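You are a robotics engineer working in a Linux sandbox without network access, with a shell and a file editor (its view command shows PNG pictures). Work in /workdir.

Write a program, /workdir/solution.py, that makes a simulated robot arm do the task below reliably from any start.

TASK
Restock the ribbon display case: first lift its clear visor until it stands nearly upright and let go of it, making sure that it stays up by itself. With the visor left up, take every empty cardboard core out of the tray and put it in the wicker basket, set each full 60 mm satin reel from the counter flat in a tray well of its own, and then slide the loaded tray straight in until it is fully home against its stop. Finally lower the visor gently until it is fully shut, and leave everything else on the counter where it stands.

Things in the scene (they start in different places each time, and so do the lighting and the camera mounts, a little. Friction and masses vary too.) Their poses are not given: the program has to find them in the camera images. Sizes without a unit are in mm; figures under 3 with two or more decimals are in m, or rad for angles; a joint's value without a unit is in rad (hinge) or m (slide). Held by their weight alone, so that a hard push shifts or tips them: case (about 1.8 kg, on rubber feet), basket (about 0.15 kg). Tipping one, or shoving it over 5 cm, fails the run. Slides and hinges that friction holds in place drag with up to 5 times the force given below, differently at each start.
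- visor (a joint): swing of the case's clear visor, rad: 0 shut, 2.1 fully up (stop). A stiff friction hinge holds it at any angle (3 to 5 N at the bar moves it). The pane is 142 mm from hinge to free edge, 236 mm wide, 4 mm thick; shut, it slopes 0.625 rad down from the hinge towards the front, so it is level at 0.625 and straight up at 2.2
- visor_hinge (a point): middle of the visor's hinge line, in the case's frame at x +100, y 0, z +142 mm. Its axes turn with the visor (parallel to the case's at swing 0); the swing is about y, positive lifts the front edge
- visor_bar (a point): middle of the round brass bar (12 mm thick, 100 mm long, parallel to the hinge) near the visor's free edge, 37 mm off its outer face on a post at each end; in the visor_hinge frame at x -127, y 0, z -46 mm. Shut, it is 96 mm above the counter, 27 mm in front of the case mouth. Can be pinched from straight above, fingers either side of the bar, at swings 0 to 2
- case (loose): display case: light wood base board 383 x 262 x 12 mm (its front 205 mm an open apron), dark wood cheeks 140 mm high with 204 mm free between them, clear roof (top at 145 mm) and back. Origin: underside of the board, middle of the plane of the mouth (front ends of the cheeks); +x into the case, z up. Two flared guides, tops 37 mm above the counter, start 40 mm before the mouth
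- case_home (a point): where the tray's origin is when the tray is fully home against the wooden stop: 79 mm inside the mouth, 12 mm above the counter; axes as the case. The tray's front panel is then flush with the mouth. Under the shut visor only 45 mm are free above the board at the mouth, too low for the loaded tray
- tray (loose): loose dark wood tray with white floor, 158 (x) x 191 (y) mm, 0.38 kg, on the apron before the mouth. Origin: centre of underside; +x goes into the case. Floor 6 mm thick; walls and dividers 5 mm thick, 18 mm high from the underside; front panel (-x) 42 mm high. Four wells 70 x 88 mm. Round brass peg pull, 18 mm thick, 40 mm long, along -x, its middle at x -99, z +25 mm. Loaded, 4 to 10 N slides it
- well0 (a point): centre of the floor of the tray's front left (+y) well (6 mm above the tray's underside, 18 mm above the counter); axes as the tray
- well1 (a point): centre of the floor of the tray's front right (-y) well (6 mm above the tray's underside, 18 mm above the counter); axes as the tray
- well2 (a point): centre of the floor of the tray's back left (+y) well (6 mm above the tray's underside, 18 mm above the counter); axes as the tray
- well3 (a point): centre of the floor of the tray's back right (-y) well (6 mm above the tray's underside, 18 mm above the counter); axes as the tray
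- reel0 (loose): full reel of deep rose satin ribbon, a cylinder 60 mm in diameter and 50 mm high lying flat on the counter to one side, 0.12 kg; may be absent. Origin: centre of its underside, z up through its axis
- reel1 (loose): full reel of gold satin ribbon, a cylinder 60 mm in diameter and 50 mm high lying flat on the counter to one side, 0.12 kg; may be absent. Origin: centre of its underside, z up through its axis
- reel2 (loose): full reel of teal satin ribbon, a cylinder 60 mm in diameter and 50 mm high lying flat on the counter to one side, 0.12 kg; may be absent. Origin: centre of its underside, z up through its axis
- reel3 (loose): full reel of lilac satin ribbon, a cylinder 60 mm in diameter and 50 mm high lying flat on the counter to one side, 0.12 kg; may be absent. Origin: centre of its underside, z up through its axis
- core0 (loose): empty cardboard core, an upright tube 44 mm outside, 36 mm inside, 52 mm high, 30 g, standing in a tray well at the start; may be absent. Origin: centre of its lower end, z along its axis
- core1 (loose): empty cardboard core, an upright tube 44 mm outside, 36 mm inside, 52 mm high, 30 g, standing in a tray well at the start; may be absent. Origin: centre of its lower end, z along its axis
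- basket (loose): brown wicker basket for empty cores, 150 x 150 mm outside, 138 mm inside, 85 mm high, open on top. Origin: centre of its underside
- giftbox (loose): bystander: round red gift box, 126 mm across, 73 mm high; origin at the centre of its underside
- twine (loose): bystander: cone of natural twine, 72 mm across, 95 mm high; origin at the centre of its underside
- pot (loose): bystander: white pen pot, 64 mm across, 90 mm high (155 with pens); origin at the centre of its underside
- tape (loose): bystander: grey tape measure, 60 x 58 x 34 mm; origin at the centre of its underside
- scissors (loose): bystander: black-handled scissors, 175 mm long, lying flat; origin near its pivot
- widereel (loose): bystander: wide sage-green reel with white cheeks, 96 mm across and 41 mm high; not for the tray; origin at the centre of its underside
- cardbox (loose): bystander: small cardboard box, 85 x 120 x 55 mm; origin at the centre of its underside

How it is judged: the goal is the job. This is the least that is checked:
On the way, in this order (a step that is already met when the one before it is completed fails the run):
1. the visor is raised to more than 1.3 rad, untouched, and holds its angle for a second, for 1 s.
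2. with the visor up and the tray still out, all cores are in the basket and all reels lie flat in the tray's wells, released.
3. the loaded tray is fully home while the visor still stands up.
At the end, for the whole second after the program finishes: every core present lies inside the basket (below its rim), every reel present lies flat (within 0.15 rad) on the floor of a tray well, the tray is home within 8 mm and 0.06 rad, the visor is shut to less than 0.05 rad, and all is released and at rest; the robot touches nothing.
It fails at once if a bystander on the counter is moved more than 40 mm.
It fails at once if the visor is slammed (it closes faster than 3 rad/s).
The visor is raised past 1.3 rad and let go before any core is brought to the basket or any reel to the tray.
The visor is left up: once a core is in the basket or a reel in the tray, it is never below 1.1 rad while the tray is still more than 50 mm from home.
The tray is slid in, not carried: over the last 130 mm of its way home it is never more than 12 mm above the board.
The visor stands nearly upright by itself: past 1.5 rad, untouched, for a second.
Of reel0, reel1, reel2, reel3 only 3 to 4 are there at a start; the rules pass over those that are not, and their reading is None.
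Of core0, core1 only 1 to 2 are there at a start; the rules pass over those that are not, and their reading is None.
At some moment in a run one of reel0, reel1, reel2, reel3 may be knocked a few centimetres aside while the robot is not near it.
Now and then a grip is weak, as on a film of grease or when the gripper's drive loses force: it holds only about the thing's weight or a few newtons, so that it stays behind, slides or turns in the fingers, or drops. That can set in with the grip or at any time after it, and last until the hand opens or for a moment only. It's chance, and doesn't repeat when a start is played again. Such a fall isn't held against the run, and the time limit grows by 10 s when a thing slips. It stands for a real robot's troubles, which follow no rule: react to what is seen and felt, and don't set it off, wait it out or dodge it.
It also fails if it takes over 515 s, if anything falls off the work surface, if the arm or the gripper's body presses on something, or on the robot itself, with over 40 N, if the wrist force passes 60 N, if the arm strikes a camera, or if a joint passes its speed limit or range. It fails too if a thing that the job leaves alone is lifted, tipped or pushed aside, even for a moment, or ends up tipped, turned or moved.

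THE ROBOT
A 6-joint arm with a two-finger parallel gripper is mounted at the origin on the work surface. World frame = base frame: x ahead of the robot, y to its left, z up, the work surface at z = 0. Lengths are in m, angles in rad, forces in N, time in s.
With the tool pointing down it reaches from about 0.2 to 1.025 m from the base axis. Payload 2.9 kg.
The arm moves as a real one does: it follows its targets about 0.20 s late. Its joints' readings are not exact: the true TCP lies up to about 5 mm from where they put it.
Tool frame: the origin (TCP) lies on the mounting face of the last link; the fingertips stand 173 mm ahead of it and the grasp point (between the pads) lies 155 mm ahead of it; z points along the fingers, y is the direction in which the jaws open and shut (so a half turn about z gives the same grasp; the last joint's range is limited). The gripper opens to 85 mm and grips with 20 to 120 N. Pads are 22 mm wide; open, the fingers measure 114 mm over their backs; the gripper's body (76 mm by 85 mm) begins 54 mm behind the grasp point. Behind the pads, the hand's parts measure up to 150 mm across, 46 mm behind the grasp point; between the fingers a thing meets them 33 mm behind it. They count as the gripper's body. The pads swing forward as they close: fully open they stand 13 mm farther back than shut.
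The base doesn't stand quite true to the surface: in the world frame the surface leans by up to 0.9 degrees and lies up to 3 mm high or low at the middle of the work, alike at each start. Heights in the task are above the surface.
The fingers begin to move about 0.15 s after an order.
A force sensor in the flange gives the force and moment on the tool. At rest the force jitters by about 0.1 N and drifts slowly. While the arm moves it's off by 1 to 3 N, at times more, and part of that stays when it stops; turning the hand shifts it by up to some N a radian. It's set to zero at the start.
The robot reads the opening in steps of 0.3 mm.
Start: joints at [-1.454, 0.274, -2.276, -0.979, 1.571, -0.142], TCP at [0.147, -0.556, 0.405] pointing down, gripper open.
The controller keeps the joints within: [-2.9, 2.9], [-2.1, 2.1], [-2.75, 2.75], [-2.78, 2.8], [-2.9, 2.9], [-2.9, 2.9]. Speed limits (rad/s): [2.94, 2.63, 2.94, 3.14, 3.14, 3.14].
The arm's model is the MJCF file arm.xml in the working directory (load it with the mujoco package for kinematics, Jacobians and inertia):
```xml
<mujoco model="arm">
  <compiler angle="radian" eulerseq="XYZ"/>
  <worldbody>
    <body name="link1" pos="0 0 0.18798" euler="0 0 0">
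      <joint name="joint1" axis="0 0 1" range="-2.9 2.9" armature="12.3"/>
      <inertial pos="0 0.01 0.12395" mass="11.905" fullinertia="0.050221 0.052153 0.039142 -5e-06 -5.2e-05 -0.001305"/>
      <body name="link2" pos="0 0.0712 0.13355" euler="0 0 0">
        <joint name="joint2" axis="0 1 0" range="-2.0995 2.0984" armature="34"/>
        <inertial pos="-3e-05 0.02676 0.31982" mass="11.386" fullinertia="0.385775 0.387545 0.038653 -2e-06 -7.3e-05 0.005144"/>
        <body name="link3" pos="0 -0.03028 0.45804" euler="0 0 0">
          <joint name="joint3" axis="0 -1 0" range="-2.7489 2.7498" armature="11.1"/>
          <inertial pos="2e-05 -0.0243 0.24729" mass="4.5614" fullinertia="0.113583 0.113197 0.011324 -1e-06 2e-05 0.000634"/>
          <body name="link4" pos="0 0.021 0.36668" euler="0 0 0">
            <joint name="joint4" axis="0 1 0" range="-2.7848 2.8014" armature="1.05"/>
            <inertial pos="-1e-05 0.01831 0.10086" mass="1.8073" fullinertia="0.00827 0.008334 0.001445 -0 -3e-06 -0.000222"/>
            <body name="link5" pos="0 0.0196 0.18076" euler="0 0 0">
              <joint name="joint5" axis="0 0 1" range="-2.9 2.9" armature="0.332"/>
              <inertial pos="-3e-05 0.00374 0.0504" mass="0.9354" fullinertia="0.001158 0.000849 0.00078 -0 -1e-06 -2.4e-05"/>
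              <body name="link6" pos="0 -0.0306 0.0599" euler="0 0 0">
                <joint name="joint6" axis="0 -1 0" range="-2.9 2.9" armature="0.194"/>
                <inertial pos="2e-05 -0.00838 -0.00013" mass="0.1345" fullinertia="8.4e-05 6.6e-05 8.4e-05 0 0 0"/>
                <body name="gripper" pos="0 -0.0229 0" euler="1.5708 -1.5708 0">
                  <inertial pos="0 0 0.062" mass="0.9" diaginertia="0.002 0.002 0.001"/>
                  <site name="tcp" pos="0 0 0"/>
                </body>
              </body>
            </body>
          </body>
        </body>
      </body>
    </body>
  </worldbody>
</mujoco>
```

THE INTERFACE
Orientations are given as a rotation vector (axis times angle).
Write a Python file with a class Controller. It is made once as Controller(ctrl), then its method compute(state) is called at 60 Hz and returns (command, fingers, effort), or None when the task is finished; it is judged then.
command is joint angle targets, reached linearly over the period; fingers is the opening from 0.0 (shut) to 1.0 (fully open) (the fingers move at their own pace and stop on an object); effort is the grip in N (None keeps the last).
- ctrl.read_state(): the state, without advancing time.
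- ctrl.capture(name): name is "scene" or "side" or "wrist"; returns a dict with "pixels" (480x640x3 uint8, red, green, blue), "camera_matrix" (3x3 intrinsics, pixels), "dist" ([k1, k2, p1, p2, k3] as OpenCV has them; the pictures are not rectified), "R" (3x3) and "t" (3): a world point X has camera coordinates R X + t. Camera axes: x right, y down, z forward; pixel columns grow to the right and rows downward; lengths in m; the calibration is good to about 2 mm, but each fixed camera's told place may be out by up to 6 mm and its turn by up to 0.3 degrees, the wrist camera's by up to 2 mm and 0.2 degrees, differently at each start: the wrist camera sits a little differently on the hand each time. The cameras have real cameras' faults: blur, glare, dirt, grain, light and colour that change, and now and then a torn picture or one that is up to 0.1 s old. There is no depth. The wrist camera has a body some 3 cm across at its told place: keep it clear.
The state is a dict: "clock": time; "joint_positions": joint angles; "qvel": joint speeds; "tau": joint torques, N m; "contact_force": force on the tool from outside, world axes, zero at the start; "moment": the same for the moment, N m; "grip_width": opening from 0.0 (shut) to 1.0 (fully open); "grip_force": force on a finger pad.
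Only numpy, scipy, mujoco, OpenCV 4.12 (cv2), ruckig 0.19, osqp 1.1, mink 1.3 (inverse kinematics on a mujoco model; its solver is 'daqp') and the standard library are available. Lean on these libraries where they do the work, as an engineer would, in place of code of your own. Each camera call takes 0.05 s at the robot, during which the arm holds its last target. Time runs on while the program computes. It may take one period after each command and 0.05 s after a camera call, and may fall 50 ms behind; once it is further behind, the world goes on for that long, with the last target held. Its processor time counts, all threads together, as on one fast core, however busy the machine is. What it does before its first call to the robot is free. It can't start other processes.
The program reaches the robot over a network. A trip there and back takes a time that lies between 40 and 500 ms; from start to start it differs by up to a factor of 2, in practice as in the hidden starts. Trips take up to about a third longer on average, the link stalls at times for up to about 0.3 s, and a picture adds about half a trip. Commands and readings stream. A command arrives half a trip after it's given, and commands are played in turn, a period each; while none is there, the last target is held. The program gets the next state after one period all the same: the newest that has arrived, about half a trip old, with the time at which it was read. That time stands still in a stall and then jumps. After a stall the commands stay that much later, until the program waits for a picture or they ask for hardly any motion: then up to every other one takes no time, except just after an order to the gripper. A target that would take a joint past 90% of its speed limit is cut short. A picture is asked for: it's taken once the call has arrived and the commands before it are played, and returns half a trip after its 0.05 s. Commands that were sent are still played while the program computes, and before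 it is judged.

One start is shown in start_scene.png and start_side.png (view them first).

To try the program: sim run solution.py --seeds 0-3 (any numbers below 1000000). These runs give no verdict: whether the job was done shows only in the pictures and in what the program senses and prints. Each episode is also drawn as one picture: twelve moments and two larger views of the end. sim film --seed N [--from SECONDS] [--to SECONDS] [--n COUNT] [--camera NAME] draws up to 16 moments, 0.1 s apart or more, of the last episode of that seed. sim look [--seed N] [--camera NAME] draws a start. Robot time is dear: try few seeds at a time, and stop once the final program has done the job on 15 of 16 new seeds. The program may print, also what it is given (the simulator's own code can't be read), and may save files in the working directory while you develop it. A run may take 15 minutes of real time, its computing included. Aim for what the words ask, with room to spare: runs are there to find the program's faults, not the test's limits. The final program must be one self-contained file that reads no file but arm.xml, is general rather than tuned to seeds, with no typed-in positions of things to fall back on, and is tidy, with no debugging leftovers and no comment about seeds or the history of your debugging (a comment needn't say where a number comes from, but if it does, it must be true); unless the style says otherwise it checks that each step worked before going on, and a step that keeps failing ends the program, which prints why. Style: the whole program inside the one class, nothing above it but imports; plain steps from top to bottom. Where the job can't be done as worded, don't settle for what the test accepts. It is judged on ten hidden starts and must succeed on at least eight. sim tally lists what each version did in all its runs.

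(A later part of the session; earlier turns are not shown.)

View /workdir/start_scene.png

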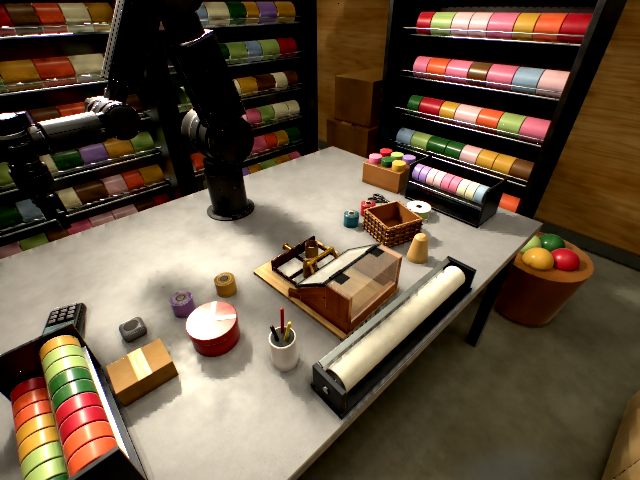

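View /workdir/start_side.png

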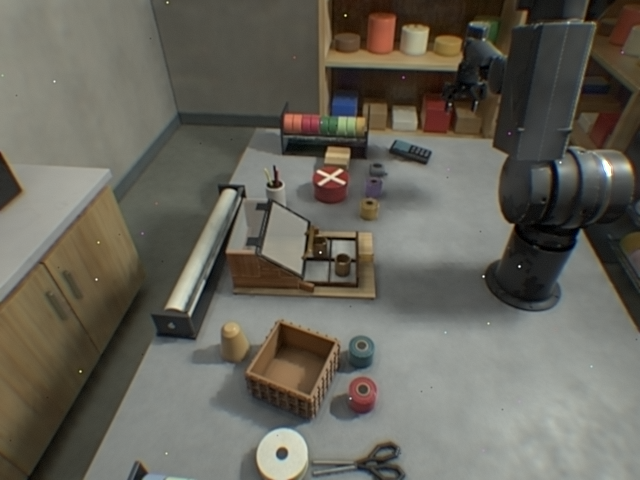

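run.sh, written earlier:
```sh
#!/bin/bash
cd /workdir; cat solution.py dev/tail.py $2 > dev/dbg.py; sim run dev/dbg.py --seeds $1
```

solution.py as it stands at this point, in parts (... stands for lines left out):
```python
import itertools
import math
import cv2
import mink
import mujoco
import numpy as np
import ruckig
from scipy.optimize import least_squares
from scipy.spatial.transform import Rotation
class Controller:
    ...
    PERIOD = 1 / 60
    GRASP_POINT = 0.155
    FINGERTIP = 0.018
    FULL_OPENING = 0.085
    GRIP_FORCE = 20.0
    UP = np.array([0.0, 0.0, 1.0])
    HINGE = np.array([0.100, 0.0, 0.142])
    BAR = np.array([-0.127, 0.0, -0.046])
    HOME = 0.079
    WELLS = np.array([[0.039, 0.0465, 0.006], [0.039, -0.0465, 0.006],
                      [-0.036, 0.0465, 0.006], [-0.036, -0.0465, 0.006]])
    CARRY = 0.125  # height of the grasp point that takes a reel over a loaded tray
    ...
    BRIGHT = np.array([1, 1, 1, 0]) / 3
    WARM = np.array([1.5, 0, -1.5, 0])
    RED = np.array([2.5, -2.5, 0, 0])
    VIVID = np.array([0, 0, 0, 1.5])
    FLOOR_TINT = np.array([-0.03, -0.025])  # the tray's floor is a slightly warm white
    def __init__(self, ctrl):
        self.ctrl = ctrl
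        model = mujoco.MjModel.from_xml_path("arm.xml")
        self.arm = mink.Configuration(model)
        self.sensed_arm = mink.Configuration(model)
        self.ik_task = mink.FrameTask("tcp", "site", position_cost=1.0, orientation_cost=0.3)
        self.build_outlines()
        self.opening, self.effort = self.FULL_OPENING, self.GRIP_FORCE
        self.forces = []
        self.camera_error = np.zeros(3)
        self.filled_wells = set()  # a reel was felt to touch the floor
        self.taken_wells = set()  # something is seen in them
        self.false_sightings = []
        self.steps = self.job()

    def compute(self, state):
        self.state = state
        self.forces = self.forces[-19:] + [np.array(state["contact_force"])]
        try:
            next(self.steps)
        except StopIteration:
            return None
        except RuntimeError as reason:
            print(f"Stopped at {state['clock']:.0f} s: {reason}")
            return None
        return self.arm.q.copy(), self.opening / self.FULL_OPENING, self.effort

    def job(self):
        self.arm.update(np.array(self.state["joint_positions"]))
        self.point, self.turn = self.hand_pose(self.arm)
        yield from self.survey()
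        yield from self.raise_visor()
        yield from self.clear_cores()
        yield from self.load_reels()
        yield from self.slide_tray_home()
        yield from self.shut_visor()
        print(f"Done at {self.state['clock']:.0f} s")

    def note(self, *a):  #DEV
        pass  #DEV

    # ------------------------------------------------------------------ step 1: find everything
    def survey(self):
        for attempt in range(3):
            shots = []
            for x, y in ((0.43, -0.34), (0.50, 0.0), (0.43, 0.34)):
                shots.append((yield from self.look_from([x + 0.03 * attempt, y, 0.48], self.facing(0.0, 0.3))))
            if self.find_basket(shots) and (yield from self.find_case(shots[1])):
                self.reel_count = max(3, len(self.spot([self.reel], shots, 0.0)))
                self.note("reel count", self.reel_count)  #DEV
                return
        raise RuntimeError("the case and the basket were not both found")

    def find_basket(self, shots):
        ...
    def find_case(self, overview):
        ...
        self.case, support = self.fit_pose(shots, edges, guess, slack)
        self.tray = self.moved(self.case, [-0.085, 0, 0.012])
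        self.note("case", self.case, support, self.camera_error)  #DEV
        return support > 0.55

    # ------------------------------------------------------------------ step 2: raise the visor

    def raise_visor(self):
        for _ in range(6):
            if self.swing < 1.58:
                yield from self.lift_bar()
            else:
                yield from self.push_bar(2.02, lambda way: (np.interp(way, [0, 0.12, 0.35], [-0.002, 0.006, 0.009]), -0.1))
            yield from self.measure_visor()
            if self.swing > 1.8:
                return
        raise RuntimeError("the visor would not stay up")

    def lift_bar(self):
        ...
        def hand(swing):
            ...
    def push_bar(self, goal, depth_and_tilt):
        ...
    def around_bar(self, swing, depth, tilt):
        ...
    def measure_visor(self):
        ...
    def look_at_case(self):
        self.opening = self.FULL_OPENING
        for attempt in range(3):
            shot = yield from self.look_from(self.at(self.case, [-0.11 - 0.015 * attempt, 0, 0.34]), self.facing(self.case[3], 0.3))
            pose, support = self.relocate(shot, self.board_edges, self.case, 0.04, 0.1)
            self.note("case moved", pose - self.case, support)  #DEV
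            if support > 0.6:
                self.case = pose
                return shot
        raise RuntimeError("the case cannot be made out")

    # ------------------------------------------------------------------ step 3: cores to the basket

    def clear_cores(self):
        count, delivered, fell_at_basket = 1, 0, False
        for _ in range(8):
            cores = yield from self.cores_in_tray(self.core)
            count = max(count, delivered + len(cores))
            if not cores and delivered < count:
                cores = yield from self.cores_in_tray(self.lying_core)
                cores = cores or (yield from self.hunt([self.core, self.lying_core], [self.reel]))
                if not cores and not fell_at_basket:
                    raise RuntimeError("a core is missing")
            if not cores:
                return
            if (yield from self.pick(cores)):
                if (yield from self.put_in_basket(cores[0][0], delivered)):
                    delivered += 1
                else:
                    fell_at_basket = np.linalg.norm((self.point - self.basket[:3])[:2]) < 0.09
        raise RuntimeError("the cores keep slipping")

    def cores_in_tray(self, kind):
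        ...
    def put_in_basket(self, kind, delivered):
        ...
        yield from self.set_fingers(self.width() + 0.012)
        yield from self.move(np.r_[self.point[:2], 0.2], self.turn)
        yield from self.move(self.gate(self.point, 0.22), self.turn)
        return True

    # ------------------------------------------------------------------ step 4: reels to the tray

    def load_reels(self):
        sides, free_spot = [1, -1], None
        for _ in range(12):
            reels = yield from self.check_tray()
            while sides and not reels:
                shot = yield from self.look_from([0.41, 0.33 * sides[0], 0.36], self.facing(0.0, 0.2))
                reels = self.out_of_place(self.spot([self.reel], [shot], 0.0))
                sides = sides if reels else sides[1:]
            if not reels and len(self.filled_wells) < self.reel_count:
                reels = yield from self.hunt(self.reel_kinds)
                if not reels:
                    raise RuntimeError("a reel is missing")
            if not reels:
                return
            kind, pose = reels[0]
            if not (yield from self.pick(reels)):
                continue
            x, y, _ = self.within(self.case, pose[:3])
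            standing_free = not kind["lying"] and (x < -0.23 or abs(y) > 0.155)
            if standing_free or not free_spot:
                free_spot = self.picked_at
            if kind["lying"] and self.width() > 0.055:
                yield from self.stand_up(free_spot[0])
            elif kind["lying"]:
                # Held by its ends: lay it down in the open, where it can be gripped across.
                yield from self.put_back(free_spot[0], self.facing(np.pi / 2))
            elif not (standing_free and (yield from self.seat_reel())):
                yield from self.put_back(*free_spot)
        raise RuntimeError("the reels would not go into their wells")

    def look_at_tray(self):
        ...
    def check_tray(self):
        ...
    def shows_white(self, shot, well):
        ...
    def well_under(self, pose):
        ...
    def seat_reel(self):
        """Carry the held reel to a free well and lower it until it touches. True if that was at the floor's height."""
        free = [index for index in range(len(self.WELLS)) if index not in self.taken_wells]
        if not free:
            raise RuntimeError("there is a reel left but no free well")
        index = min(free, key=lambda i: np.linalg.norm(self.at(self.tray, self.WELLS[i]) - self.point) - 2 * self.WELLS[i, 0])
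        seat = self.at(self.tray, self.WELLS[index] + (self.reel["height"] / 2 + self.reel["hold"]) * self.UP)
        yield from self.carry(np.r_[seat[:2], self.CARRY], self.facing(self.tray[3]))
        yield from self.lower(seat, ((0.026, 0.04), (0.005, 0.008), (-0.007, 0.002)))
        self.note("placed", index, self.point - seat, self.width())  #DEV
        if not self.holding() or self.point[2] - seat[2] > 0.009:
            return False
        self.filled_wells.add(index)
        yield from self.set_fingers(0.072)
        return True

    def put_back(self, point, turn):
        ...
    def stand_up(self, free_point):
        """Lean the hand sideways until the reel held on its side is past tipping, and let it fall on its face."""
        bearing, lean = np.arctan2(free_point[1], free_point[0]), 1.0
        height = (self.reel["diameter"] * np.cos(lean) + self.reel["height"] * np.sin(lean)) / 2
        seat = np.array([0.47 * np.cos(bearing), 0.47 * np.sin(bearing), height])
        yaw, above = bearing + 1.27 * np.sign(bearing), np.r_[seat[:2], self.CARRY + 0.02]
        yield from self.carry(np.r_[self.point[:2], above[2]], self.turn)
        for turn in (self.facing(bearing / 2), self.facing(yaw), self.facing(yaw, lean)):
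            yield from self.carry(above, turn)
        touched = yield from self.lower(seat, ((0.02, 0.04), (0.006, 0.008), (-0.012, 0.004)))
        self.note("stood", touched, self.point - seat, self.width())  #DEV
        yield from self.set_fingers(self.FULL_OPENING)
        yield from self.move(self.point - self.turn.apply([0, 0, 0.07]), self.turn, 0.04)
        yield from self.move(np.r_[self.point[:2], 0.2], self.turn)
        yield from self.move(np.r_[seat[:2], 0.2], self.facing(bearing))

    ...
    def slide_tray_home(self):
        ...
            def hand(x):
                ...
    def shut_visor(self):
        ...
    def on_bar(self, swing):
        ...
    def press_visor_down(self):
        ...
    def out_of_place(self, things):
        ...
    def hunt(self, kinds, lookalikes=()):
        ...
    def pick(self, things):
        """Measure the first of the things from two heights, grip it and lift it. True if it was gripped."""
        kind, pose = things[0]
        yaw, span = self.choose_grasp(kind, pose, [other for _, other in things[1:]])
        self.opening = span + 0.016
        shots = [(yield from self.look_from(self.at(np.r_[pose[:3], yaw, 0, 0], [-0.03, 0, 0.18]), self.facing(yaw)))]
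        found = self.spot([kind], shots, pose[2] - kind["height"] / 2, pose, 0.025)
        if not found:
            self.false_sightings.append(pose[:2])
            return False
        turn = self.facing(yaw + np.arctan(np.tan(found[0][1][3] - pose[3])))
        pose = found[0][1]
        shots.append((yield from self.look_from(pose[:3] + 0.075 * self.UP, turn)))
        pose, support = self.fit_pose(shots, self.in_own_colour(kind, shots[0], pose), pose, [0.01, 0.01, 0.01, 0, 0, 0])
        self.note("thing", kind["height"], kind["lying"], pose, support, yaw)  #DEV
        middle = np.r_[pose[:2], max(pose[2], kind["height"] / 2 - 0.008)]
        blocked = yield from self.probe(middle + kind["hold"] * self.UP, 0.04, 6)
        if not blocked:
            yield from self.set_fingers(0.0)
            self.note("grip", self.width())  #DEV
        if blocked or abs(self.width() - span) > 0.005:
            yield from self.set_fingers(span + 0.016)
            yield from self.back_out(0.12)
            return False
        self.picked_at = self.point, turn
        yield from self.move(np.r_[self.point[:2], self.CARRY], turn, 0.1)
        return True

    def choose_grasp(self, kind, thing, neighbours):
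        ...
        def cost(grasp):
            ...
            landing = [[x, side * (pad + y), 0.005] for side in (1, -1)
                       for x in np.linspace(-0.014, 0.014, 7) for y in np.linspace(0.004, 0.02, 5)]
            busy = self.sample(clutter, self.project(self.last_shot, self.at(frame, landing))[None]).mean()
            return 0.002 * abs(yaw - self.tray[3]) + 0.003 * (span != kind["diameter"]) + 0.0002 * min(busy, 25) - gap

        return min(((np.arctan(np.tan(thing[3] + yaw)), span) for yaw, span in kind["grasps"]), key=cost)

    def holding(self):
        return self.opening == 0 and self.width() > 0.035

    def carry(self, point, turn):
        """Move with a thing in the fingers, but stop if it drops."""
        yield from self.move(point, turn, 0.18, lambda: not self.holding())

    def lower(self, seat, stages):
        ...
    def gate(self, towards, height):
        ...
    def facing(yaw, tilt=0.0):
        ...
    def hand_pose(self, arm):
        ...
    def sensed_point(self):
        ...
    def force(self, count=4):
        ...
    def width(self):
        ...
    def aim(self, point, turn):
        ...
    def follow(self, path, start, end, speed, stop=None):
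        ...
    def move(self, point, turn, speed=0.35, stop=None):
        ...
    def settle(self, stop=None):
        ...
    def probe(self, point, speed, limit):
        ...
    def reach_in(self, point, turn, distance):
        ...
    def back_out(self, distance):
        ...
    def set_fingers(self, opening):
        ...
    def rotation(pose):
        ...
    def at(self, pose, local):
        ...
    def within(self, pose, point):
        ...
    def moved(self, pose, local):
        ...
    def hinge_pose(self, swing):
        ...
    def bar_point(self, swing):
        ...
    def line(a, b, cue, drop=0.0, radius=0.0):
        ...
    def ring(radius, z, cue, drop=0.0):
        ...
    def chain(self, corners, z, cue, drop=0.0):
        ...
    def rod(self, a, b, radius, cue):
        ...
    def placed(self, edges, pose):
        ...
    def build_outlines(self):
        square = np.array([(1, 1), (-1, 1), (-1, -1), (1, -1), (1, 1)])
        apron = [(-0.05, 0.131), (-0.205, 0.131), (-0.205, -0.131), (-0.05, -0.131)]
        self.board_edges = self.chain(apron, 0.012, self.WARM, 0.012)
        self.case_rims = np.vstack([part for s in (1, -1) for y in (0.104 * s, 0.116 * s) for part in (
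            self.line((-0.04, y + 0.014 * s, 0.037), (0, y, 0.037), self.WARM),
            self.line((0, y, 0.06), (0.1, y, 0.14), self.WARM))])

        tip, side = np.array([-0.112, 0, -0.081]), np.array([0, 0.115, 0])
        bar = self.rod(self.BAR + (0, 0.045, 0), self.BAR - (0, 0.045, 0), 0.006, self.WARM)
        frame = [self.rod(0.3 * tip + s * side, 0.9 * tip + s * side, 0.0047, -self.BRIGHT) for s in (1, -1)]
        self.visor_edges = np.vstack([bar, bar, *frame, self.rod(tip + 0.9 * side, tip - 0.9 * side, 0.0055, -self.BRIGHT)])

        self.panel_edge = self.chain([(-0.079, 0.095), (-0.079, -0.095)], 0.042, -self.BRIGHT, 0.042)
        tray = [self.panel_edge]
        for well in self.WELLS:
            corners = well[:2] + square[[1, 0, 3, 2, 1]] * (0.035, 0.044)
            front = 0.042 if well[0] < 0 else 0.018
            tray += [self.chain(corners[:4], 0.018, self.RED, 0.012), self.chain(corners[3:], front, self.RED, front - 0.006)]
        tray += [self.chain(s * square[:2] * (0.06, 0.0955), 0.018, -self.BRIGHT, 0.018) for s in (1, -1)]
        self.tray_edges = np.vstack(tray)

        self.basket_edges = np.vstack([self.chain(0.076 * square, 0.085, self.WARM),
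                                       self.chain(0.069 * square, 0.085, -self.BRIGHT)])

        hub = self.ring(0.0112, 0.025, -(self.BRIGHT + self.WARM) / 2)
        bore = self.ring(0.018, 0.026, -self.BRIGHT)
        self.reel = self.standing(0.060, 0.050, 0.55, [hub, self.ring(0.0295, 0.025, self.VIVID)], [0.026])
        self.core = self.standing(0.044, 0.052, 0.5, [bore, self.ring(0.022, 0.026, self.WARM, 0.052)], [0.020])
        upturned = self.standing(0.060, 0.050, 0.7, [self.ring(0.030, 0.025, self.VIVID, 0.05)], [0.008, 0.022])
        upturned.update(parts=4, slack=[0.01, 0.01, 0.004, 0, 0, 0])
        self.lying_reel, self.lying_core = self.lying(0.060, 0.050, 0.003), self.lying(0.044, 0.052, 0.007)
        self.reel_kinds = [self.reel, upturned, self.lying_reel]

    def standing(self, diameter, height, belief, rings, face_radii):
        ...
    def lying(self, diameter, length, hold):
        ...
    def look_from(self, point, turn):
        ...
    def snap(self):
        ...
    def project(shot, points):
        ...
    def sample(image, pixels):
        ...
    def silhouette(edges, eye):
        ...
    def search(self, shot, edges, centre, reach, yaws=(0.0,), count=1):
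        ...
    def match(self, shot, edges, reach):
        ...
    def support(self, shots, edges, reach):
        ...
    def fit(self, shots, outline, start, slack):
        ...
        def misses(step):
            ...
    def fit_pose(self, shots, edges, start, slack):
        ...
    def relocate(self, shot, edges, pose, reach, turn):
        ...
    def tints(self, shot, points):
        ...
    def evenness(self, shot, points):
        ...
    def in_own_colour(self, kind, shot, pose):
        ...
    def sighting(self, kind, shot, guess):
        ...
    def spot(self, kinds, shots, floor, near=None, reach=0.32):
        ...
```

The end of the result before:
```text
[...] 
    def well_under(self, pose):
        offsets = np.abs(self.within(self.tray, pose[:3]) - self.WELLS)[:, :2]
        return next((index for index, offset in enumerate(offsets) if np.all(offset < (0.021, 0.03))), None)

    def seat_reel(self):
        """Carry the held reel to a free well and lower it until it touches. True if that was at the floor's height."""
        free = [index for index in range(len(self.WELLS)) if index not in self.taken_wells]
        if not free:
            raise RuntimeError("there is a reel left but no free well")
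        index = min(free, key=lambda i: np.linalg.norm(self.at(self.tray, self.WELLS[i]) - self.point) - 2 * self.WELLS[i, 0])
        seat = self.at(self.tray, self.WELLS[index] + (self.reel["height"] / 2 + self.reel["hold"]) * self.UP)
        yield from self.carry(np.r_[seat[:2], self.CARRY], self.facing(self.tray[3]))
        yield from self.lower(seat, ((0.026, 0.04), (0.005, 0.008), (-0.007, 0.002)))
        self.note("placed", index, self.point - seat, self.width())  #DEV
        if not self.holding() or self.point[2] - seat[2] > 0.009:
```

```bash
cd /workdir && python - <<'E'
s=open('solution.py').read()
def rep(a,b):
    global s
    assert s.count(a)==1,(a,s.count(a)); s=s.replace(a,b)
rep("len(self.spot([self.reel], shots, 0.0))","len(self.spot([self.reel], shots[::2], 0.0))")
rep('''            shot = yield from self.look_from(self.at(self.case, [-0.11 - 0.015 * attempt, 0, 0.34]), self.facing(self.case[3], 0.3))
''','''            above = self.at(self.case, [-0.11 - 0.015 * attempt, 0, 0.34])
            shot = yield from self.look_from(above, self.facing(self.case[3], 0.3))
''')
rep('''                if not cores and not fell_at_basket:
''','''                # A core that fell over the basket and is nowhere else has landed in it.
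                if not cores and not fell_at_basket:
''')
rep('''        yield from self.raise_visor()
        yield from self.clear_cores()
        yield from self.load_reels()
        yield from self.slide_tray_home()
        yield from self.shut_visor()
        print(f"Done at {self.state['clock']:.0f} s")
''','''        yield from self.raise_visor()
        print(f"The visor stays up at {self.swing:.2f} rad")
        yield from self.clear_cores()
        print("The cores are in the basket")
        yield from self.load_reels()
        print(f"{len(self.filled_wells)} reels are in their wells")
        yield from self.slide_tray_home()
        print(f"The tray is home, {1000 * self.within(self.case, self.tray[:3])[0]:.0f} mm inside the mouth")
        yield from self.shut_visor()
        print(f"The visor is shut at {self.swing:.3f} rad")
''')
rep('''            return None
        return self.arm''','''            return None
        return self.arm''')
rep('''        pass  #DEV

''','''        pass  #DEV
  #DEV
''')
rep('''        self.picked_at = self.point, turn
''','''        self.picked_at = self.point, turn
''')
rep('''        if blocked or abs(self.width() - span) > 0.005:
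''','''        if blocked or abs(self.width() - span) > 0.005:
''')
rep('''        if not self.holding() or self.point[2] - seat[2] > 0.009:
''','''        if not self.holding() or self.point[2] - seat[2] > 0.009:
''')
rep('''    def holding(self):
        return self.opening == 0 and self.width() > 0.035
''','''    def holding(self):
        return self.opening == 0 and self.width() > 0.035
''')
open('dev/master.py','w').write(s)
E
sed -i 's#cat solution.py dev/tail.py#cat dev/master.py dev/tail.py#' dev/run.sh
grep -v '#DEV' dev/master.py > solution.py; python -m py_compile solution.py; python -m pyflakes solution.py 2>&1 | head; sed -n 70,100p solution.py; time sim run solution.py --seeds 100-103
```

```text
solution.py:359:9: local variable 'touched' is assigned to but never used
        return self.arm.q.copy(), self.opening / self.FULL_OPENING, self.effort

    def job(self):
        self.arm.update(np.array(self.state["joint_positions"]))
        self.point, self.turn = self.hand_pose(self.arm)
        yield from self.survey()
        yield from self.raise_visor()
        print(f"The visor stays up at {self.swing:.2f} rad")
        yield from self.clear_cores()
        print("The cores are in the basket")
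        yield from self.load_reels()
        print(f"{len(self.filled_wells)} reels are in their wells")
        yield from self.slide_tray_home()
        print(f"The tray is home, {1000 * self.within(self.case, self.tray[:3])[0]:.0f} mm inside the mouth")
        yield from self.shut_visor()
        print(f"The visor is shut at {self.swing:.3f} rad")

    # ------------------------------------------------------------------ step 1: find everything

    def survey(self):
        for attempt in range(3):
            shots = []
            for x, y in ((0.43, -0.34), (0.50, 0.0), (0.43, 0.34)):
                shots.append((yield from self.look_from([x + 0.03 * attempt, y, 0.48], self.facing(0.0, 0.3))))
            if self.find_basket(shots) and (yield from self.find_case(shots[1])):
                self.reel_count = max(3, len(self.spot([self.reel], shots[::2], 0.0)))
                return
        raise RuntimeError("the case and the basket were not both found")

    def find_basket(self, shots):
        yaws = np.arange(-0.78, 0.78, 0.06)
seed 100: ran (248.23 s, 4.2 s of it while the program computed)
  peaks (forces smoothed over 0.04 s; joint_speed as a share of its limit): {'wrist_N': 27.54, 'joint_speed': 0.65}
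  printed:
    The visor stays up at 2.00 rad
    The cores are in the basket
    3 reels are in their wells
    The tray is home, 82 mm inside the mouth
    The visor is shut at 0.001 rad
seed 101: ran (256.72 s, 4.3 s of it while the program computed)
  peaks (forces smoothed over 0.04 s; joint_speed as a share of its limit): {'wrist_N': 29.52, 'joint_speed': 0.65}
  printed:
    The visor stays up at 1.96 rad
    The cores are in the basket
    4 reels are in their wells
    The tray is home, 81 mm inside the mouth
    The visor is shut at 0.003 rad
seed 102: ran (249.83 s, 4.47 s of it while the program computed)
  peaks (forces smoothed over 0.04 s; joint_speed as a share of its limit): {'wrist_N': 27.35, 'joint_speed': 0.65}
  printed:
    The visor stays up at 2.00 rad
    The cores are in the basket
    3 reels are in their wells
    The tray is home, 81 mm inside the mouth
    The visor is shut at 0.003 rad
seed 103: ran (256.95 s, 4.76 s of it while the program computed)
  peaks (forces smoothed over 0.04 s; joint_speed as a share of its limit): {'wrist_N': 28.78, 'joint_speed': 0.65}
  printed:
    The visor stays up at 1.99 rad
    The cores are in the basket
    3 reels are in their wells
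    The tray is home, 81 mm inside the mouth
    The visor is shut at 0.003 rad
seed 100 drawn, picture: /workdir/pics/film_72_100.png
seed 101 drawn, picture: /workdir/pics/film_72_101.png
seed 102 drawn, picture: /workdir/pics/film_72_102.png
seed 103 drawn, picture: /workdir/pics/film_72_103.png
4 run

real	5m22.267s
user	0m0.024s
sys	0m0.008s
```

View /workdir/pics/film_72_100.png

```bash
cd /workdir && sed -n 335,520p solution.py; sim tally | tail -3
```

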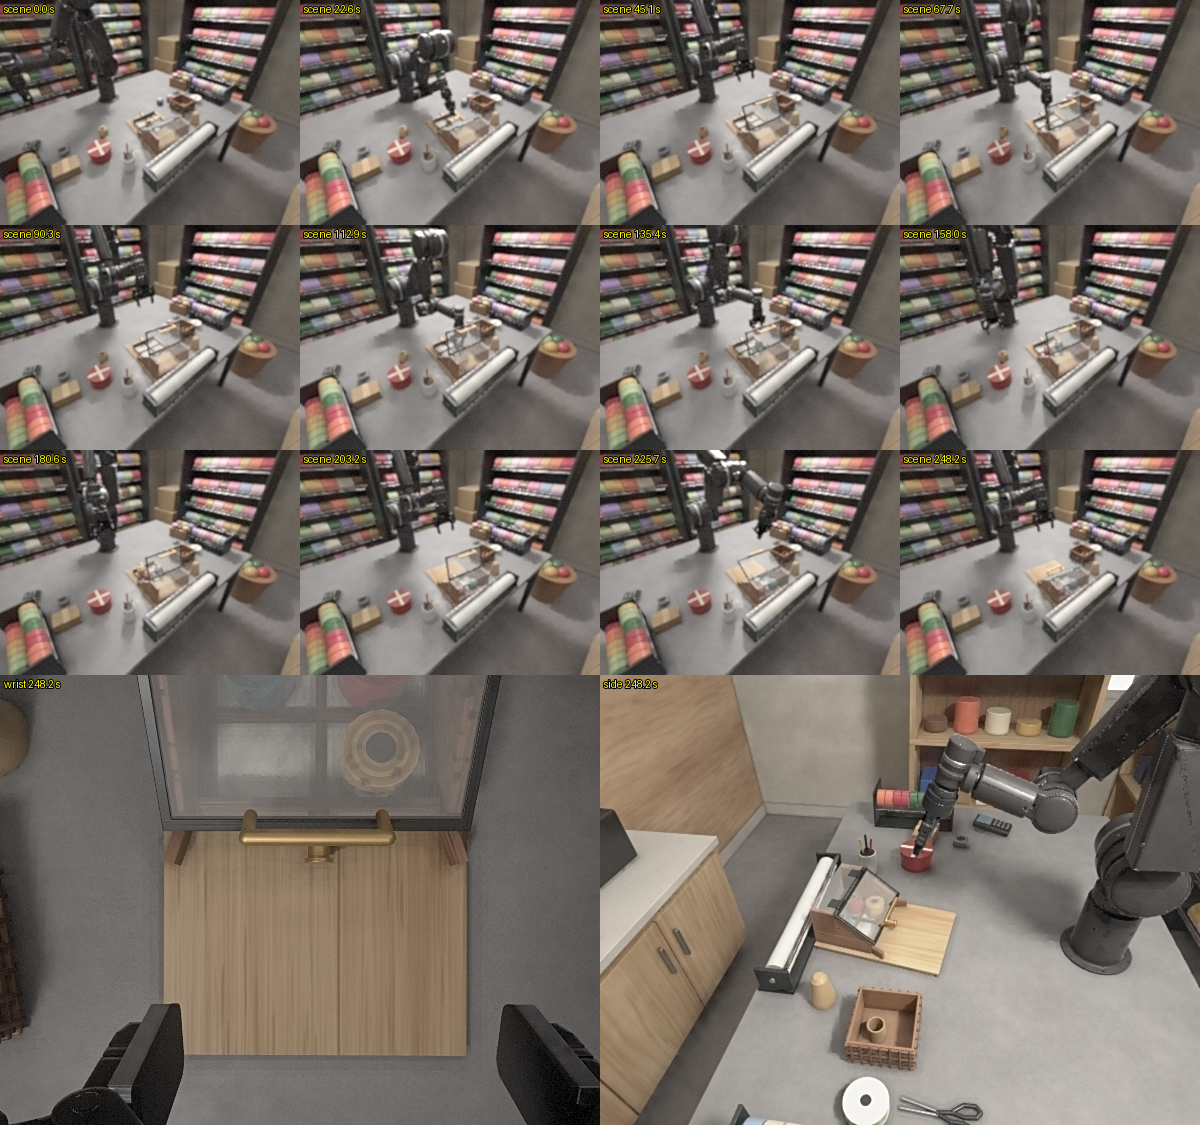

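```text
        yield from self.carry(np.r_[seat[:2], self.CARRY], self.facing(self.tray[3]))
        yield from self.lower(seat, ((0.026, 0.04), (0.005, 0.008), (-0.007, 0.002)))
        if not self.holding() or self.point[2] - seat[2] > 0.009:
            return False
        self.filled_wells.add(index)
        yield from self.set_fingers(0.072)
        return True

    def put_back(self, point, turn):
        """Set a reel that may sit askew in the fingers down on the flat counter, to be gripped afresh."""
        yield from self.carry(np.r_[self.point[:2], self.CARRY + 0.02], self.turn)
        yield from self.carry(np.r_[point[:2], self.CARRY + 0.02], turn)
        yield from self.lower(point, ((0.03, 0.06), (0.0, 0.006)))
        yield from self.set_fingers(self.FULL_OPENING)

    def stand_up(self, free_point):
        """Lean the hand sideways until the reel held on its side is past tipping, and let it fall on its face."""
        bearing, lean = np.arctan2(free_point[1], free_point[0]), 1.0
        height = (self.reel["diameter"] * np.cos(lean) + self.reel["height"] * np.sin(lean)) / 2
        seat = np.array([0.47 * np.cos(bearing), 0.47 * np.sin(bearing), height])
        yaw, above = bearing + 1.27 * np.sign(bearing), np.r_[seat[:2], self.CARRY + 0.02]
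        yield from self.carry(np.r_[self.point[:2], above[2]], self.turn)
        for turn in (self.facing(bearing / 2), self.facing(yaw), self.facing(yaw, lean)):
            yield from self.carry(above, turn)
        touched = yield from self.lower(seat, ((0.02, 0.04), (0.006, 0.008), (-0.012, 0.004)))
        yield from self.set_fingers(self.FULL_OPENING)
        yield from self.move(self.point - self.turn.apply([0, 0, 0.07]), self.turn, 0.04)
        yield from self.move(np.r_[self.point[:2], 0.2], self.turn)
        yield from self.move(np.r_[seat[:2], 0.2], self.facing(bearing))

    # ------------------------------------------------------------------ step 5: tray home

    def slide_tray_home(self):
        """Push the front panel with a finger on either side of the peg, which also squares the tray."""
        yield from self.look_at_case()
        for _ in range(4):
            depth, side, _ = self.within(self.case, self.tray[:3])
            start, near = depth - 0.016, self.HOME - 0.005

            def hand(x):
                # The hand rises a little, so that friction on the panel does not press the tray down.
                local = [x - 0.0895, np.interp(x, [start, start + 0.08], [side, 0]), 0.038 + 0.03 * (x - start)]
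                return self.at(self.case, local), self.facing(self.case[3], np.interp(x, [-0.08, 0.06], [-0.15, 0.2]))

            self.opening = 0.06
            ahead = self.rotation(self.case)[:, 0]
            if (yield from self.reach_in(*hand(start), 0.05)):
                rest = self.force(10)
                push = lambda count=4: (rest - self.force(count)) @ ahead
                if not (yield from self.follow(hand, start, near, 0.03, lambda: push() > 18)):
                    sliding = push(20)
                    yield from self.follow(hand, near, near + 0.012, 0.002, lambda: push() > sliding + 5)
            expected = self.moved(self.case, self.within(self.case, self.point) * (1, 1, 0) + (0.0895, 0, 0.012))
            yield from self.move(self.point - 0.008 * ahead, self.turn, 0.05)
            yield from self.back_out(0.12)
            shot = yield from self.look_at_case()
            self.tray, support = self.relocate(shot, self.tray_edges, expected, 0.02, 0.08)
            if support > 0.3 and self.within(self.case, self.tray[:3])[0] > self.HOME - 0.003:
                return
        raise RuntimeError("the tray would not go home")

    # ------------------------------------------------------------------ step 6: shut the visor

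    def shut_visor(self):
        """Draw the bar forward between loose fingers, then press it down with the fingertips."""
        for _ in range(6):
            if self.swing > 1.25:
                yield from self.push_bar(1.05, lambda way: (0.002, min(0.3, 0.1 + 0.5 * way)))
            else:
                yield from self.press_visor_down()
            yield from self.measure_visor()
            if self.swing < 0.025:
                return
        raise RuntimeError("the visor would not shut")

    def on_bar(self, swing):
        """Hand pose with the shut fingertips resting on the bar."""
        turn = self.facing(self.case[3], np.interp(swing, [0.2, 1.1], [0.15, -0.45]))
        return self.bar_point(swing) - turn.apply([0, 0, self.FINGERTIP + 0.006]), turn

    def press_visor_down(self):
        self.opening = 0.0
        point, turn = self.on_bar(self.swing)
        if (yield from self.reach_in(point - turn.apply([0, 0, 0.008]), turn, 0.03)):
            rest, near = self.force(10), min(self.swing, 0.07)
            blocked = lambda: np.linalg.norm(self.force() - rest) > 22
            yield from self.move(self.on_bar(self.swing)[0], turn, 0.015 if self.swing > near else 0.002, blocked)
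            if not (yield from self.follow(self.on_bar, self.swing, near, 0.25, blocked)):
                yield from self.follow(self.on_bar, near, -0.07, 0.011, lambda: (self.force() - rest)[2] > 13)
        yield from self.back_out(0.05)

    # ------------------------------------------------------------------ handling reels and cores

    def out_of_place(self, things):
        """The things that are neither in the basket nor in a filled well, nearest to the tray first."""
        loose = [(kind, pose) for kind, pose in things if self.well_under(pose) not in self.filled_wells
                 and np.abs(self.within(self.basket, pose[:3])[:2]).max() > 0.075]
        return sorted(loose, key=lambda thing: np.linalg.norm(thing[1][:2] - self.tray[:2]))

    def hunt(self, kinds, lookalikes=()):
        """Look all over the counter for things of these kinds that are not where they belong."""
        self.opening = self.FULL_OPENING
        yield from self.move(np.r_[self.point[:2], 0.36], self.turn)
        places = [(x, y) for x in (0.42, 0.56, 0.70) for y in (-0.4, -0.2, 0.0, 0.2, 0.4) if x < 0.6 or y]
        while places:
            place = min(places, key=lambda place: math.dist(place, self.point[:2]) + 3 * math.dist(place, self.tray[:2]))
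            places.remove(place)
            shot = yield from self.look_from([*place, 0.36], self.facing(0.0, 0.25))
            things = self.out_of_place(self.spot([*kinds, *lookalikes], [shot], 0.003, None, 0.2))
            found = [(kind, pose) for kind, pose in things if any(kind is wanted for wanted in kinds)]
            if found:
                return found
        return []

    def pick(self, things):
        """Measure the first of the things from two heights, grip it and lift it. True if it was gripped."""
        kind, pose = things[0]
        yaw, span = self.choose_grasp(kind, pose, [other for _, other in things[1:]])
        self.opening = span + 0.016
        shots = [(yield from self.look_from(self.at(np.r_[pose[:3], yaw, 0, 0], [-0.03, 0, 0.18]), self.facing(yaw)))]
        found = self.spot([kind], shots, pose[2] - kind["height"] / 2, pose, 0.025)
        if not found:
            self.false_sightings.append(pose[:2])
            return False
        turn = self.facing(yaw + np.arctan(np.tan(found[0][1][3] - pose[3])))
        pose = found[0][1]
        shots.append((yield from self.look_from(pose[:3] + 0.075 * self.UP, turn)))
        pose, support = self.fit_pose(shots, self.in_own_colour(kind, shots[0], pose), pose, [0.01, 0.01, 0.01, 0, 0, 0])
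        middle = np.r_[pose[:2], max(pose[2], kind["height"] / 2 - 0.008)]
        blocked = yield from self.probe(middle + kind["hold"] * self.UP, 0.04, 6)
        if not blocked:
            yield from self.set_fingers(0.0)
        if blocked or abs(self.width() - span) > 0.005:
            yield from self.set_fingers(span + 0.016)
            yield from self.back_out(0.12)
            return False
        self.picked_at = self.point, turn
        yield from self.move(np.r_[self.point[:2], self.CARRY], turn, 0.1)
        return True

    def choose_grasp(self, kind, thing, neighbours):
        """The (yaw, span) that keeps the hand farthest from known obstacles and from clutter in the last picture."""
        seated = [self.moved(self.tray, self.WELLS[index] + 0.025 * self.UP) for index in self.filled_wells]
        obstacles = np.vstack([self.placed(self.basket_edges, self.basket), self.placed(self.case_rims, self.case),
                               self.placed(self.panel_edge, self.tray)]
                              + [self.placed(self.reel["edges"], pose) for pose in neighbours + seated])[:, :3]
        clutter = cv2.blur(cv2.Canny(self.last_shot["pixels"], 60, 120), (5, 5))

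        def cost(grasp):
            yaw, span = grasp
            frame, pad = np.r_[thing[:3], yaw, 0, 0], span / 2 + 0.008
            local = self.within(frame, obstacles)
            local = local[local[:, 2] > -0.008]
            size = np.where(local[:, 2:] > 0.045, [0.022, pad + 0.033], [0.014, pad + 0.015])
            gap = np.linalg.norm(np.maximum(np.abs(local[:, :2]) - size, 0), axis=1).min(initial=0.015)
            landing = [[x, side * (pad + y), 0.005] for side in (1, -1)
                       for x in np.linspace(-0.014, 0.014, 7) for y in np.linspace(0.004, 0.02, 5)]
            busy = self.sample(clutter, self.project(self.last_shot, self.at(frame, landing))[None]).mean()
            return 0.002 * abs(yaw - self.tray[3]) + 0.003 * (span != kind["diameter"]) + 0.0002 * min(busy, 25) - gap

        return min(((np.arctan(np.tan(thing[3] + yaw)), span) for yaw, span in kind["grasps"]), key=cost)

    def holding(self):
        return self.opening == 0 and self.width() > 0.035

    def carry(self, point, turn):
        """Move with a thing in the fingers, but stop if it drops."""
        yield from self.move(point, turn, 0.18, lambda: not self.holding())

    def lower(self, seat, stages):
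        """Take the held thing down to each (height above the seat, speed) in turn. True if it touched on the way."""
        yield from self.settle()
        for height, speed in stages:
            if self.holding() and (yield from self.probe(seat + height * self.UP, speed, 3)):
                return True
        return False

    def gate(self, towards, height):
        """A waypoint beside the apron, so that the camera passes clear of the raised visor."""
        side = np.sign(self.within(self.case, towards)[1])
        return np.r_[self.at(self.case, [-0.12, 0.2 * side, 0])[:2], height]

    # ------------------------------------------------------------------ arm and gripper

    @staticmethod
    def facing(yaw, tilt=0.0):
version 17, dev/dbg.py: 4 runs, on seeds 17-20; peak wrist force 26 N, highest fall 51 mm, largest shift of a thing to be left alone 0 mm
version 18, dev/dbg.py: 4 runs, on seeds 21-24; peak wrist force 24 N, highest fall 3 mm, largest shift of a thing to be left alone 0 mm
version 19, solution.py as it stands: 4 runs, on seeds 100-103; peak wrist force 30 N, highest fall 10 mm, largest shift of a thing to be left alone 0 mm
```

```bash
cd /workdir && python - <<'E'
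s=open('dev/master.py').read()
def rep(a,b):
    global s
    assert s.count(a)==1,(a,s.count(a)); s=s.replace(a,b)
rep("touched = yield from self.lower(","yield from self.lower(")
rep('self.note("stood", touched, ','self.note("stood", ')
rep('''        found = self.spot([kind], shots, pose[2] - kind["height"] / 2, pose, 0.025)
        if not found:
            self.false_sightings.append(pose[:2])
            return False
        turn = self.facing(yaw + np.arctan(np.tan(found[0][1][3] - pose[3])))
        pose = found[0][1]
        shots.append((yield from self.look_from(pose[:3] + 0.075 * self.UP, turn)))
        pose, support = self.fit_pose(shots, self.in_own_colour(kind, shots[0], pose), pose,''','''        found = self.spot([kind], shots, pose[2] - kind["height"] / 2, pose, 0.025)
        if not found or abs(np.sin(found[0][1][3] - pose[3])) > 0.5:
            self.false_sightings.append(pose[:2])
            return False
        _, closer = found[0]
        turn = self.facing(yaw + np.arctan(np.tan(closer[3] - pose[3])))
        shots.append((yield from self.look_from(closer[:3] + 0.075 * self.UP, turn)))
        pose, _ = self.fit_pose(shots, self.in_own_colour(kind, shots[0], closer), closer,''')
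rep('kind["lying"], pose, support, yaw)','kind["lying"], pose, _, yaw)')
rep("if x < 0.6 or y]","if (x, y) != (0.70, 0.0)]")
rep("        self.false_sightings = []\n","        self.false_sightings = []  # places where a closer look found nothing\n")
rep('''    def survey(self):
''','''    def survey(self):
        """Find the basket and the case, and count the reels."""
''')
rep('''    def raise_visor(self):
''','''    def raise_visor(self):
        """Raise the visor in strokes, until it is seen to stand nearly upright with the hand away."""
''')
rep('''    def clear_cores(self):
''','''    def clear_cores(self):
        """Take cores to the basket until the tray shows none and every one that was seen has been delivered."""
''')
rep('''    def load_reels(self):
''','''    def load_reels(self):
        """Seat one reel after another. One that has fallen is first stood on the flat counter and gripped afresh."""
''')
rep('''        yaw, above = bearing + 1.27 * np.sign(bearing), np.r_[seat[:2], self.CARRY + 0.02]
''','''        above = np.r_[seat[:2], self.CARRY + 0.02]
        yaw = bearing + 1.27 * np.sign(bearing)  # leaning this way keeps the wrist link level, clear of the counter
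''')
rep('''        self.case_rims = ''','''        self.case_rims = ''')
open('dev/master.py','w').write(s)
E
grep -v '#DEV' dev/master.py > solution.py; python -m pyflakes solution.py; awk 'length>128' solution.py; grep -n -i "seed\|debug\|note" solution.py; sed -n 1,72p solution.py; sed -n '/def build_outlines/,/def project/p' solution.py; md5sum solution.py; time sim run solution.py --seeds 200-207 | grep -v "^    The cores\|printed:"
```

```text
import itertools
import math

import cv2
import mink
import mujoco
import numpy as np
import ruckig
from scipy.optimize import least_squares
from scipy.spatial.transform import Rotation


class Controller:
    """Restocks the ribbon display case.

    `job` is the whole task. Steps that take time are generators that yield once per control period.
    A pose is [x, y, z, yaw, pitch, roll]; that of a reel or core is taken at its middle.
    A thing is a (kind, pose) pair; a fallen reel or core is a kind of its own.
    The hand is commanded by its grasp point. Things are found by fitting their outlines to
    pictures from the wrist camera.
    """

    PERIOD = 1 / 60
    GRASP_POINT = 0.155
    FINGERTIP = 0.018
    FULL_OPENING = 0.085
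    GRIP_FORCE = 20.0
    UP = np.array([0.0, 0.0, 1.0])

    HINGE = np.array([0.100, 0.0, 0.142])
    BAR = np.array([-0.127, 0.0, -0.046])
    HOME = 0.079
    WELLS = np.array([[0.039, 0.0465, 0.006], [0.039, -0.0465, 0.006],
                      [-0.036, 0.0465, 0.006], [-0.036, -0.0465, 0.006]])

    CARRY = 0.125  # height of the grasp point that takes a reel over a loaded tray

    # Colour cues: weights on log red, log green, log blue and saturation.
    BRIGHT = np.array([1, 1, 1, 0]) / 3
    WARM = np.array([1.5, 0, -1.5, 0])
    RED = np.array([2.5, -2.5, 0, 0])
    VIVID = np.array([0, 0, 0, 1.5])
    FLOOR_TINT = np.array([-0.03, -0.025])  # the tray's floor is a slightly warm white

    def __init__(self, ctrl):
        self.ctrl = ctrl
        model = mujoco.MjModel.from_xml_path("arm.xml")
        self.arm = mink.Configuration(model)
        self.sensed_arm = mink.Configuration(model)
        self.ik_task = mink.FrameTask("tcp", "site", position_cost=1.0, orientation_cost=0.3)
        self.build_outlines()
        self.opening, self.effort = self.FULL_OPENING, self.GRIP_FORCE
        self.forces = []
        self.camera_error = np.zeros(3)
        self.filled_wells = set()  # a reel was felt to touch the floor
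        self.taken_wells = set()  # something is seen in them
        self.false_sightings = []  # places where a closer look found nothing
        self.steps = self.job()

    def compute(self, state):
        self.state = state
        self.forces = self.forces[-19:] + [np.array(state["contact_force"])]
        try:
            next(self.steps)
        except StopIteration:
            return None
        except RuntimeError as reason:
            print(f"Stopped at {state['clock']:.0f} s: {reason}")
            return None
        return self.arm.q.copy(), self.opening / self.FULL_OPENING, self.effort

    def job(self):
    def build_outlines(self):
        square = np.array([(1, 1), (-1, 1), (-1, -1), (1, -1), (1, 1)])
        apron = [(-0.05, 0.131), (-0.205, 0.131), (-0.205, -0.131), (-0.05, -0.131)]
        self.board_edges = self.chain(apron, 0.012, self.WARM, 0.012)
        self.case_rims = np.vstack([part for s in (1, -1) for y in (0.104 * s, 0.116 * s) for part in (
            self.line((-0.04, y + 0.014 * s, 0.037), (0, y, 0.037), self.WARM),
            self.line((0, y, 0.06), (0.1, y, 0.14), self.WARM))])

        tip, side = np.array([-0.112, 0, -0.081]), np.array([0, 0.115, 0])
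        bar = self.rod(self.BAR + (0, 0.045, 0), self.BAR - (0, 0.045, 0), 0.006, self.WARM)
        frame = [self.rod(0.3 * tip + s * side, 0.9 * tip + s * side, 0.0047, -self.BRIGHT) for s in (1, -1)]
        self.visor_edges = np.vstack([bar, bar, *frame, self.rod(tip + 0.9 * side, tip - 0.9 * side, 0.0055, -self.BRIGHT)])

        self.panel_edge = self.chain([(-0.079, 0.095), (-0.079, -0.095)], 0.042, -self.BRIGHT, 0.042)
        tray = [self.panel_edge]
        for well in self.WELLS:
            corners = well[:2] + square[[1, 0, 3, 2, 1]] * (0.035, 0.044)
            front = 0.042 if well[0] < 0 else 0.018
            tray += [self.chain(corners[:4], 0.018, self.RED, 0.012), self.chain(corners[3:], front, self.RED, front - 0.006)]
        tray += [self.chain(s * square[:2] * (0.06, 0.0955), 0.018, -self.BRIGHT, 0.018) for s in (1, -1)]
        self.tray_edges = np.vstack(tray)

        self.basket_edges = np.vstack([self.chain(0.076 * square, 0.085, self.WARM),
                                       self.chain(0.069 * square, 0.085, -self.BRIGHT)])

        hub = self.ring(0.0112, 0.025, -(self.BRIGHT + self.WARM) / 2)
        bore = self.ring(0.018, 0.026, -self.BRIGHT)
        self.reel = self.standing(0.060, 0.050, 0.55, [hub, self.ring(0.0295, 0.025, self.VIVID)], [0.026])
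        self.core = self.standing(0.044, 0.052, 0.5, [bore, self.ring(0.022, 0.026, self.WARM, 0.052)], [0.020])
        upturned = self.standing(0.060, 0.050, 0.7, [self.ring(0.030, 0.025, self.VIVID, 0.05)], [0.008, 0.022])
        upturned.update(parts=4, slack=[0.01, 0.01, 0.004, 0, 0, 0])
        self.lying_reel, self.lying_core = self.lying(0.060, 0.050, 0.003), self.lying(0.044, 0.052, 0.007)
        self.reel_kinds = [self.reel, upturned, self.lying_reel]

    def standing(self, diameter, height, belief, rings, face_radii):
        """A kind of thing. `hold`: height of the grasp point above its middle. `face`: points of one colour.
        `parts`: how many pieces of the outline must each be seen. `belief`: the least that counts as a sighting.
        """
        face = np.vstack([self.ring(radius, height / 2, self.VIVID)[:, :3] for radius in face_radii])
        return {"diameter": diameter, "height": height, "hold": 0.010, "lying": False, "edges": np.vstack(rings),
                "face": face, "parts": 2, "belief": belief, "slack": [0.01, 0.01, 0, 0, 0, 0],
                "grasps": [(yaw, diameter) for yaw in np.arange(-1.5, 1.51, 0.1)]}

    def lying(self, diameter, length, hold):
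        """The kind of a cylinder on its side, with its axis along x."""
        radius, angle = diameter / 2, np.linspace(-1.1, 1.1, 10)
        y, z, o = radius * np.sin(angle), radius * np.cos(angle), np.zeros(10)
        end = np.c_[o + length / 2, y, z, o, z / radius, -y / radius, o, o, -2 * z, o, np.tile(self.VIVID, (10, 1))]
        edges = np.vstack([end, self.placed(end, np.r_[0, 0, 0, np.pi, 0, 0]),
                           self.rod((-0.024, 0, 0), (0.024, 0, 0), radius, self.VIVID)])
        face = np.vstack([end[1:-1, :3] * (share, 1, 1) for share in (-0.75, -0.25, 0.25, 0.75)])
        return {"diameter": diameter, "height": diameter, "hold": hold, "lying": True, "edges": edges,
                "face": face, "parts": 4, "belief": 0.62, "slack": [0.01, 0.01, 0.004, 0.1, 0, 0],
                "grasps": [(0.0, diameter), (np.pi / 2, length)]}

    # ------------------------------------------------------------------ vision

    def look_from(self, point, turn):
        yield from self.move(point, turn)
        for _ in range(36):
            self.aim(self.point, self.turn)
            yield
        return self.snap()

    def snap(self):
        """A wrist picture with its colour cues, and a mask of the pixels that the fingers leave clear."""
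        shot = self.last_shot = self.ctrl.capture("wrist")
        smooth = cv2.GaussianBlur(cv2.medianBlur(shot["pixels"], 3).astype(np.float32), (0, 0), 0.8)
        # Take off the haze, and the colour of the light as the greyest of the brighter pixels show it.
        haze = np.percentile(smooth[::4, ::4].mean(axis=2), 2)
        logs = np.log(np.maximum(smooth - 0.8 * haze, 0) + 30, dtype=np.float32)
        samples = logs[::8, ::8].reshape(-1, 3)
        tints = (samples - samples.mean(axis=1, keepdims=True))[np.argsort(samples.sum(axis=1))[len(samples) // 4:]]
        greys = tints[np.argsort(np.ptp(tints, axis=1))[:len(tints) // 3]]
        r, g, b = cv2.split(logs - np.median(greys, axis=0))
        shot["cues"] = cv2.merge([r, g, b, cv2.max(cv2.max(r, g), b) - cv2.min(cv2.min(r, g), b)])
        shot["clear"] = np.zeros(r.shape, np.uint8)
        shot["clear"][4:-4, 4:-4] = 1
        inset = int(2000 * (self.FULL_OPENING - self.width()))
        shot["clear"][340 - inset // 2:, :200 + inset] = 0
        shot["clear"][340 - inset // 2:, 525 - inset:] = 0
        shot["hand"] = self.turn.as_matrix()
        shot["eye"] = -shot["R"].T @ shot["t"] - shot["hand"] @ self.camera_error
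        return shot

    @staticmethod
    def project(shot, points):
46dd26bfbcd291b1e443b8616a3c6789  solution.py
seed 200: ran (307.63 s, 4.63 s of it while the program computed)
  peaks (forces smoothed over 0.04 s; joint_speed as a share of its limit): {'wrist_N': 28.13, 'joint_speed': 0.65}
    The visor stays up at 2.00 rad
    4 reels are in their wells
    The tray is home, 81 mm inside the mouth
    The visor is shut at 0.007 rad
seed 201: ran (249.09 s, 3.65 s of it while the program computed)
  peaks (forces smoothed over 0.04 s; joint_speed as a share of its limit): {'wrist_N': 27.2, 'joint_speed': 0.65}
    The visor stays up at 1.97 rad
    3 reels are in their wells
    The tray is home, 81 mm inside the mouth
    The visor is shut at 0.004 rad
seed 202: ran (251.47 s, 4.52 s of it while the program computed)
  peaks (forces smoothed over 0.04 s; joint_speed as a share of its limit): {'wrist_N': 27.95, 'joint_speed': 0.65}
    The visor stays up at 2.00 rad
    3 reels are in their wells
    The tray is home, 81 mm inside the mouth
    The visor is shut at 0.006 rad
seed 203: ran (264.01 s, 3.71 s of it while the program computed)
  peaks (forces smoothed over 0.04 s; joint_speed as a share of its limit): {'wrist_N': 27.32, 'joint_speed': 0.65}
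    The visor stays up at 1.98 rad
    4 reels are in their wells
    The tray is home, 81 mm inside the mouth
    The visor is shut at 0.009 rad
seed 204: ran (338.22 s, 5.11 s of it while the program computed)
  peaks (forces smoothed over 0.04 s; joint_speed as a share of its limit): {'wrist_N': 52.3, 'joint_speed': 0.65}
    The visor stays up at 1.98 rad
    4 reels are in their wells
    The tray is home, 81 mm inside the mouth
    The visor is shut at 0.002 rad
seed 205: ran (238.83 s, 4.12 s of it while the program computed)
  peaks (forces smoothed over 0.04 s; joint_speed as a share of its limit): {'wrist_N': 30.89, 'joint_speed': 0.65}
    The visor stays up at 2.01 rad
    3 reels are in their wells
    The tray is home, 81 mm inside the mouth
    The visor is shut at -0.002 rad
seed 206: ran (257.9 s, 4.17 s of it while the program computed)
  peaks (forces smoothed over 0.04 s; joint_speed as a share of its limit): {'wrist_N': 31.9, 'joint_speed': 0.65}
    The visor stays up at 2.00 rad
    4 reels are in their wells
    The tray is home, 81 mm inside the mouth
    The visor is shut at 0.006 rad
seed 207: ran (226.32 s, 4.43 s of it while the program computed)
  peaks (forces smoothed over 0.04 s; joint_speed as a share of its limit): {'wrist_N': 21.62, 'joint_speed': 0.65}
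    The visor stays up at 2.00 rad
    3 reels are in their wells
    The tray is home, 81 mm inside the mouth
    The visor is shut at 0.002 rad
seed 200 drawn, picture: /workdir/pics/film_80_200.png
seed 201 drawn, picture: /workdir/pics/film_80_201.png
seed 202 drawn, picture: /workdir/pics/film_80_202.png
seed 203 drawn, picture: /workdir/pics/film_80_203.png
seed 204 drawn, picture: /workdir/pics/film_80_204.png
seed 205 drawn, picture: /workdir/pics/film_80_205.png
seed 206 drawn, picture: /workdir/pics/film_80_206.png
seed 207 drawn, picture: /workdir/pics/film_80_207.png
8 run

real	11m28.504s
user	0m0.031s
sys	0m0.012s
```

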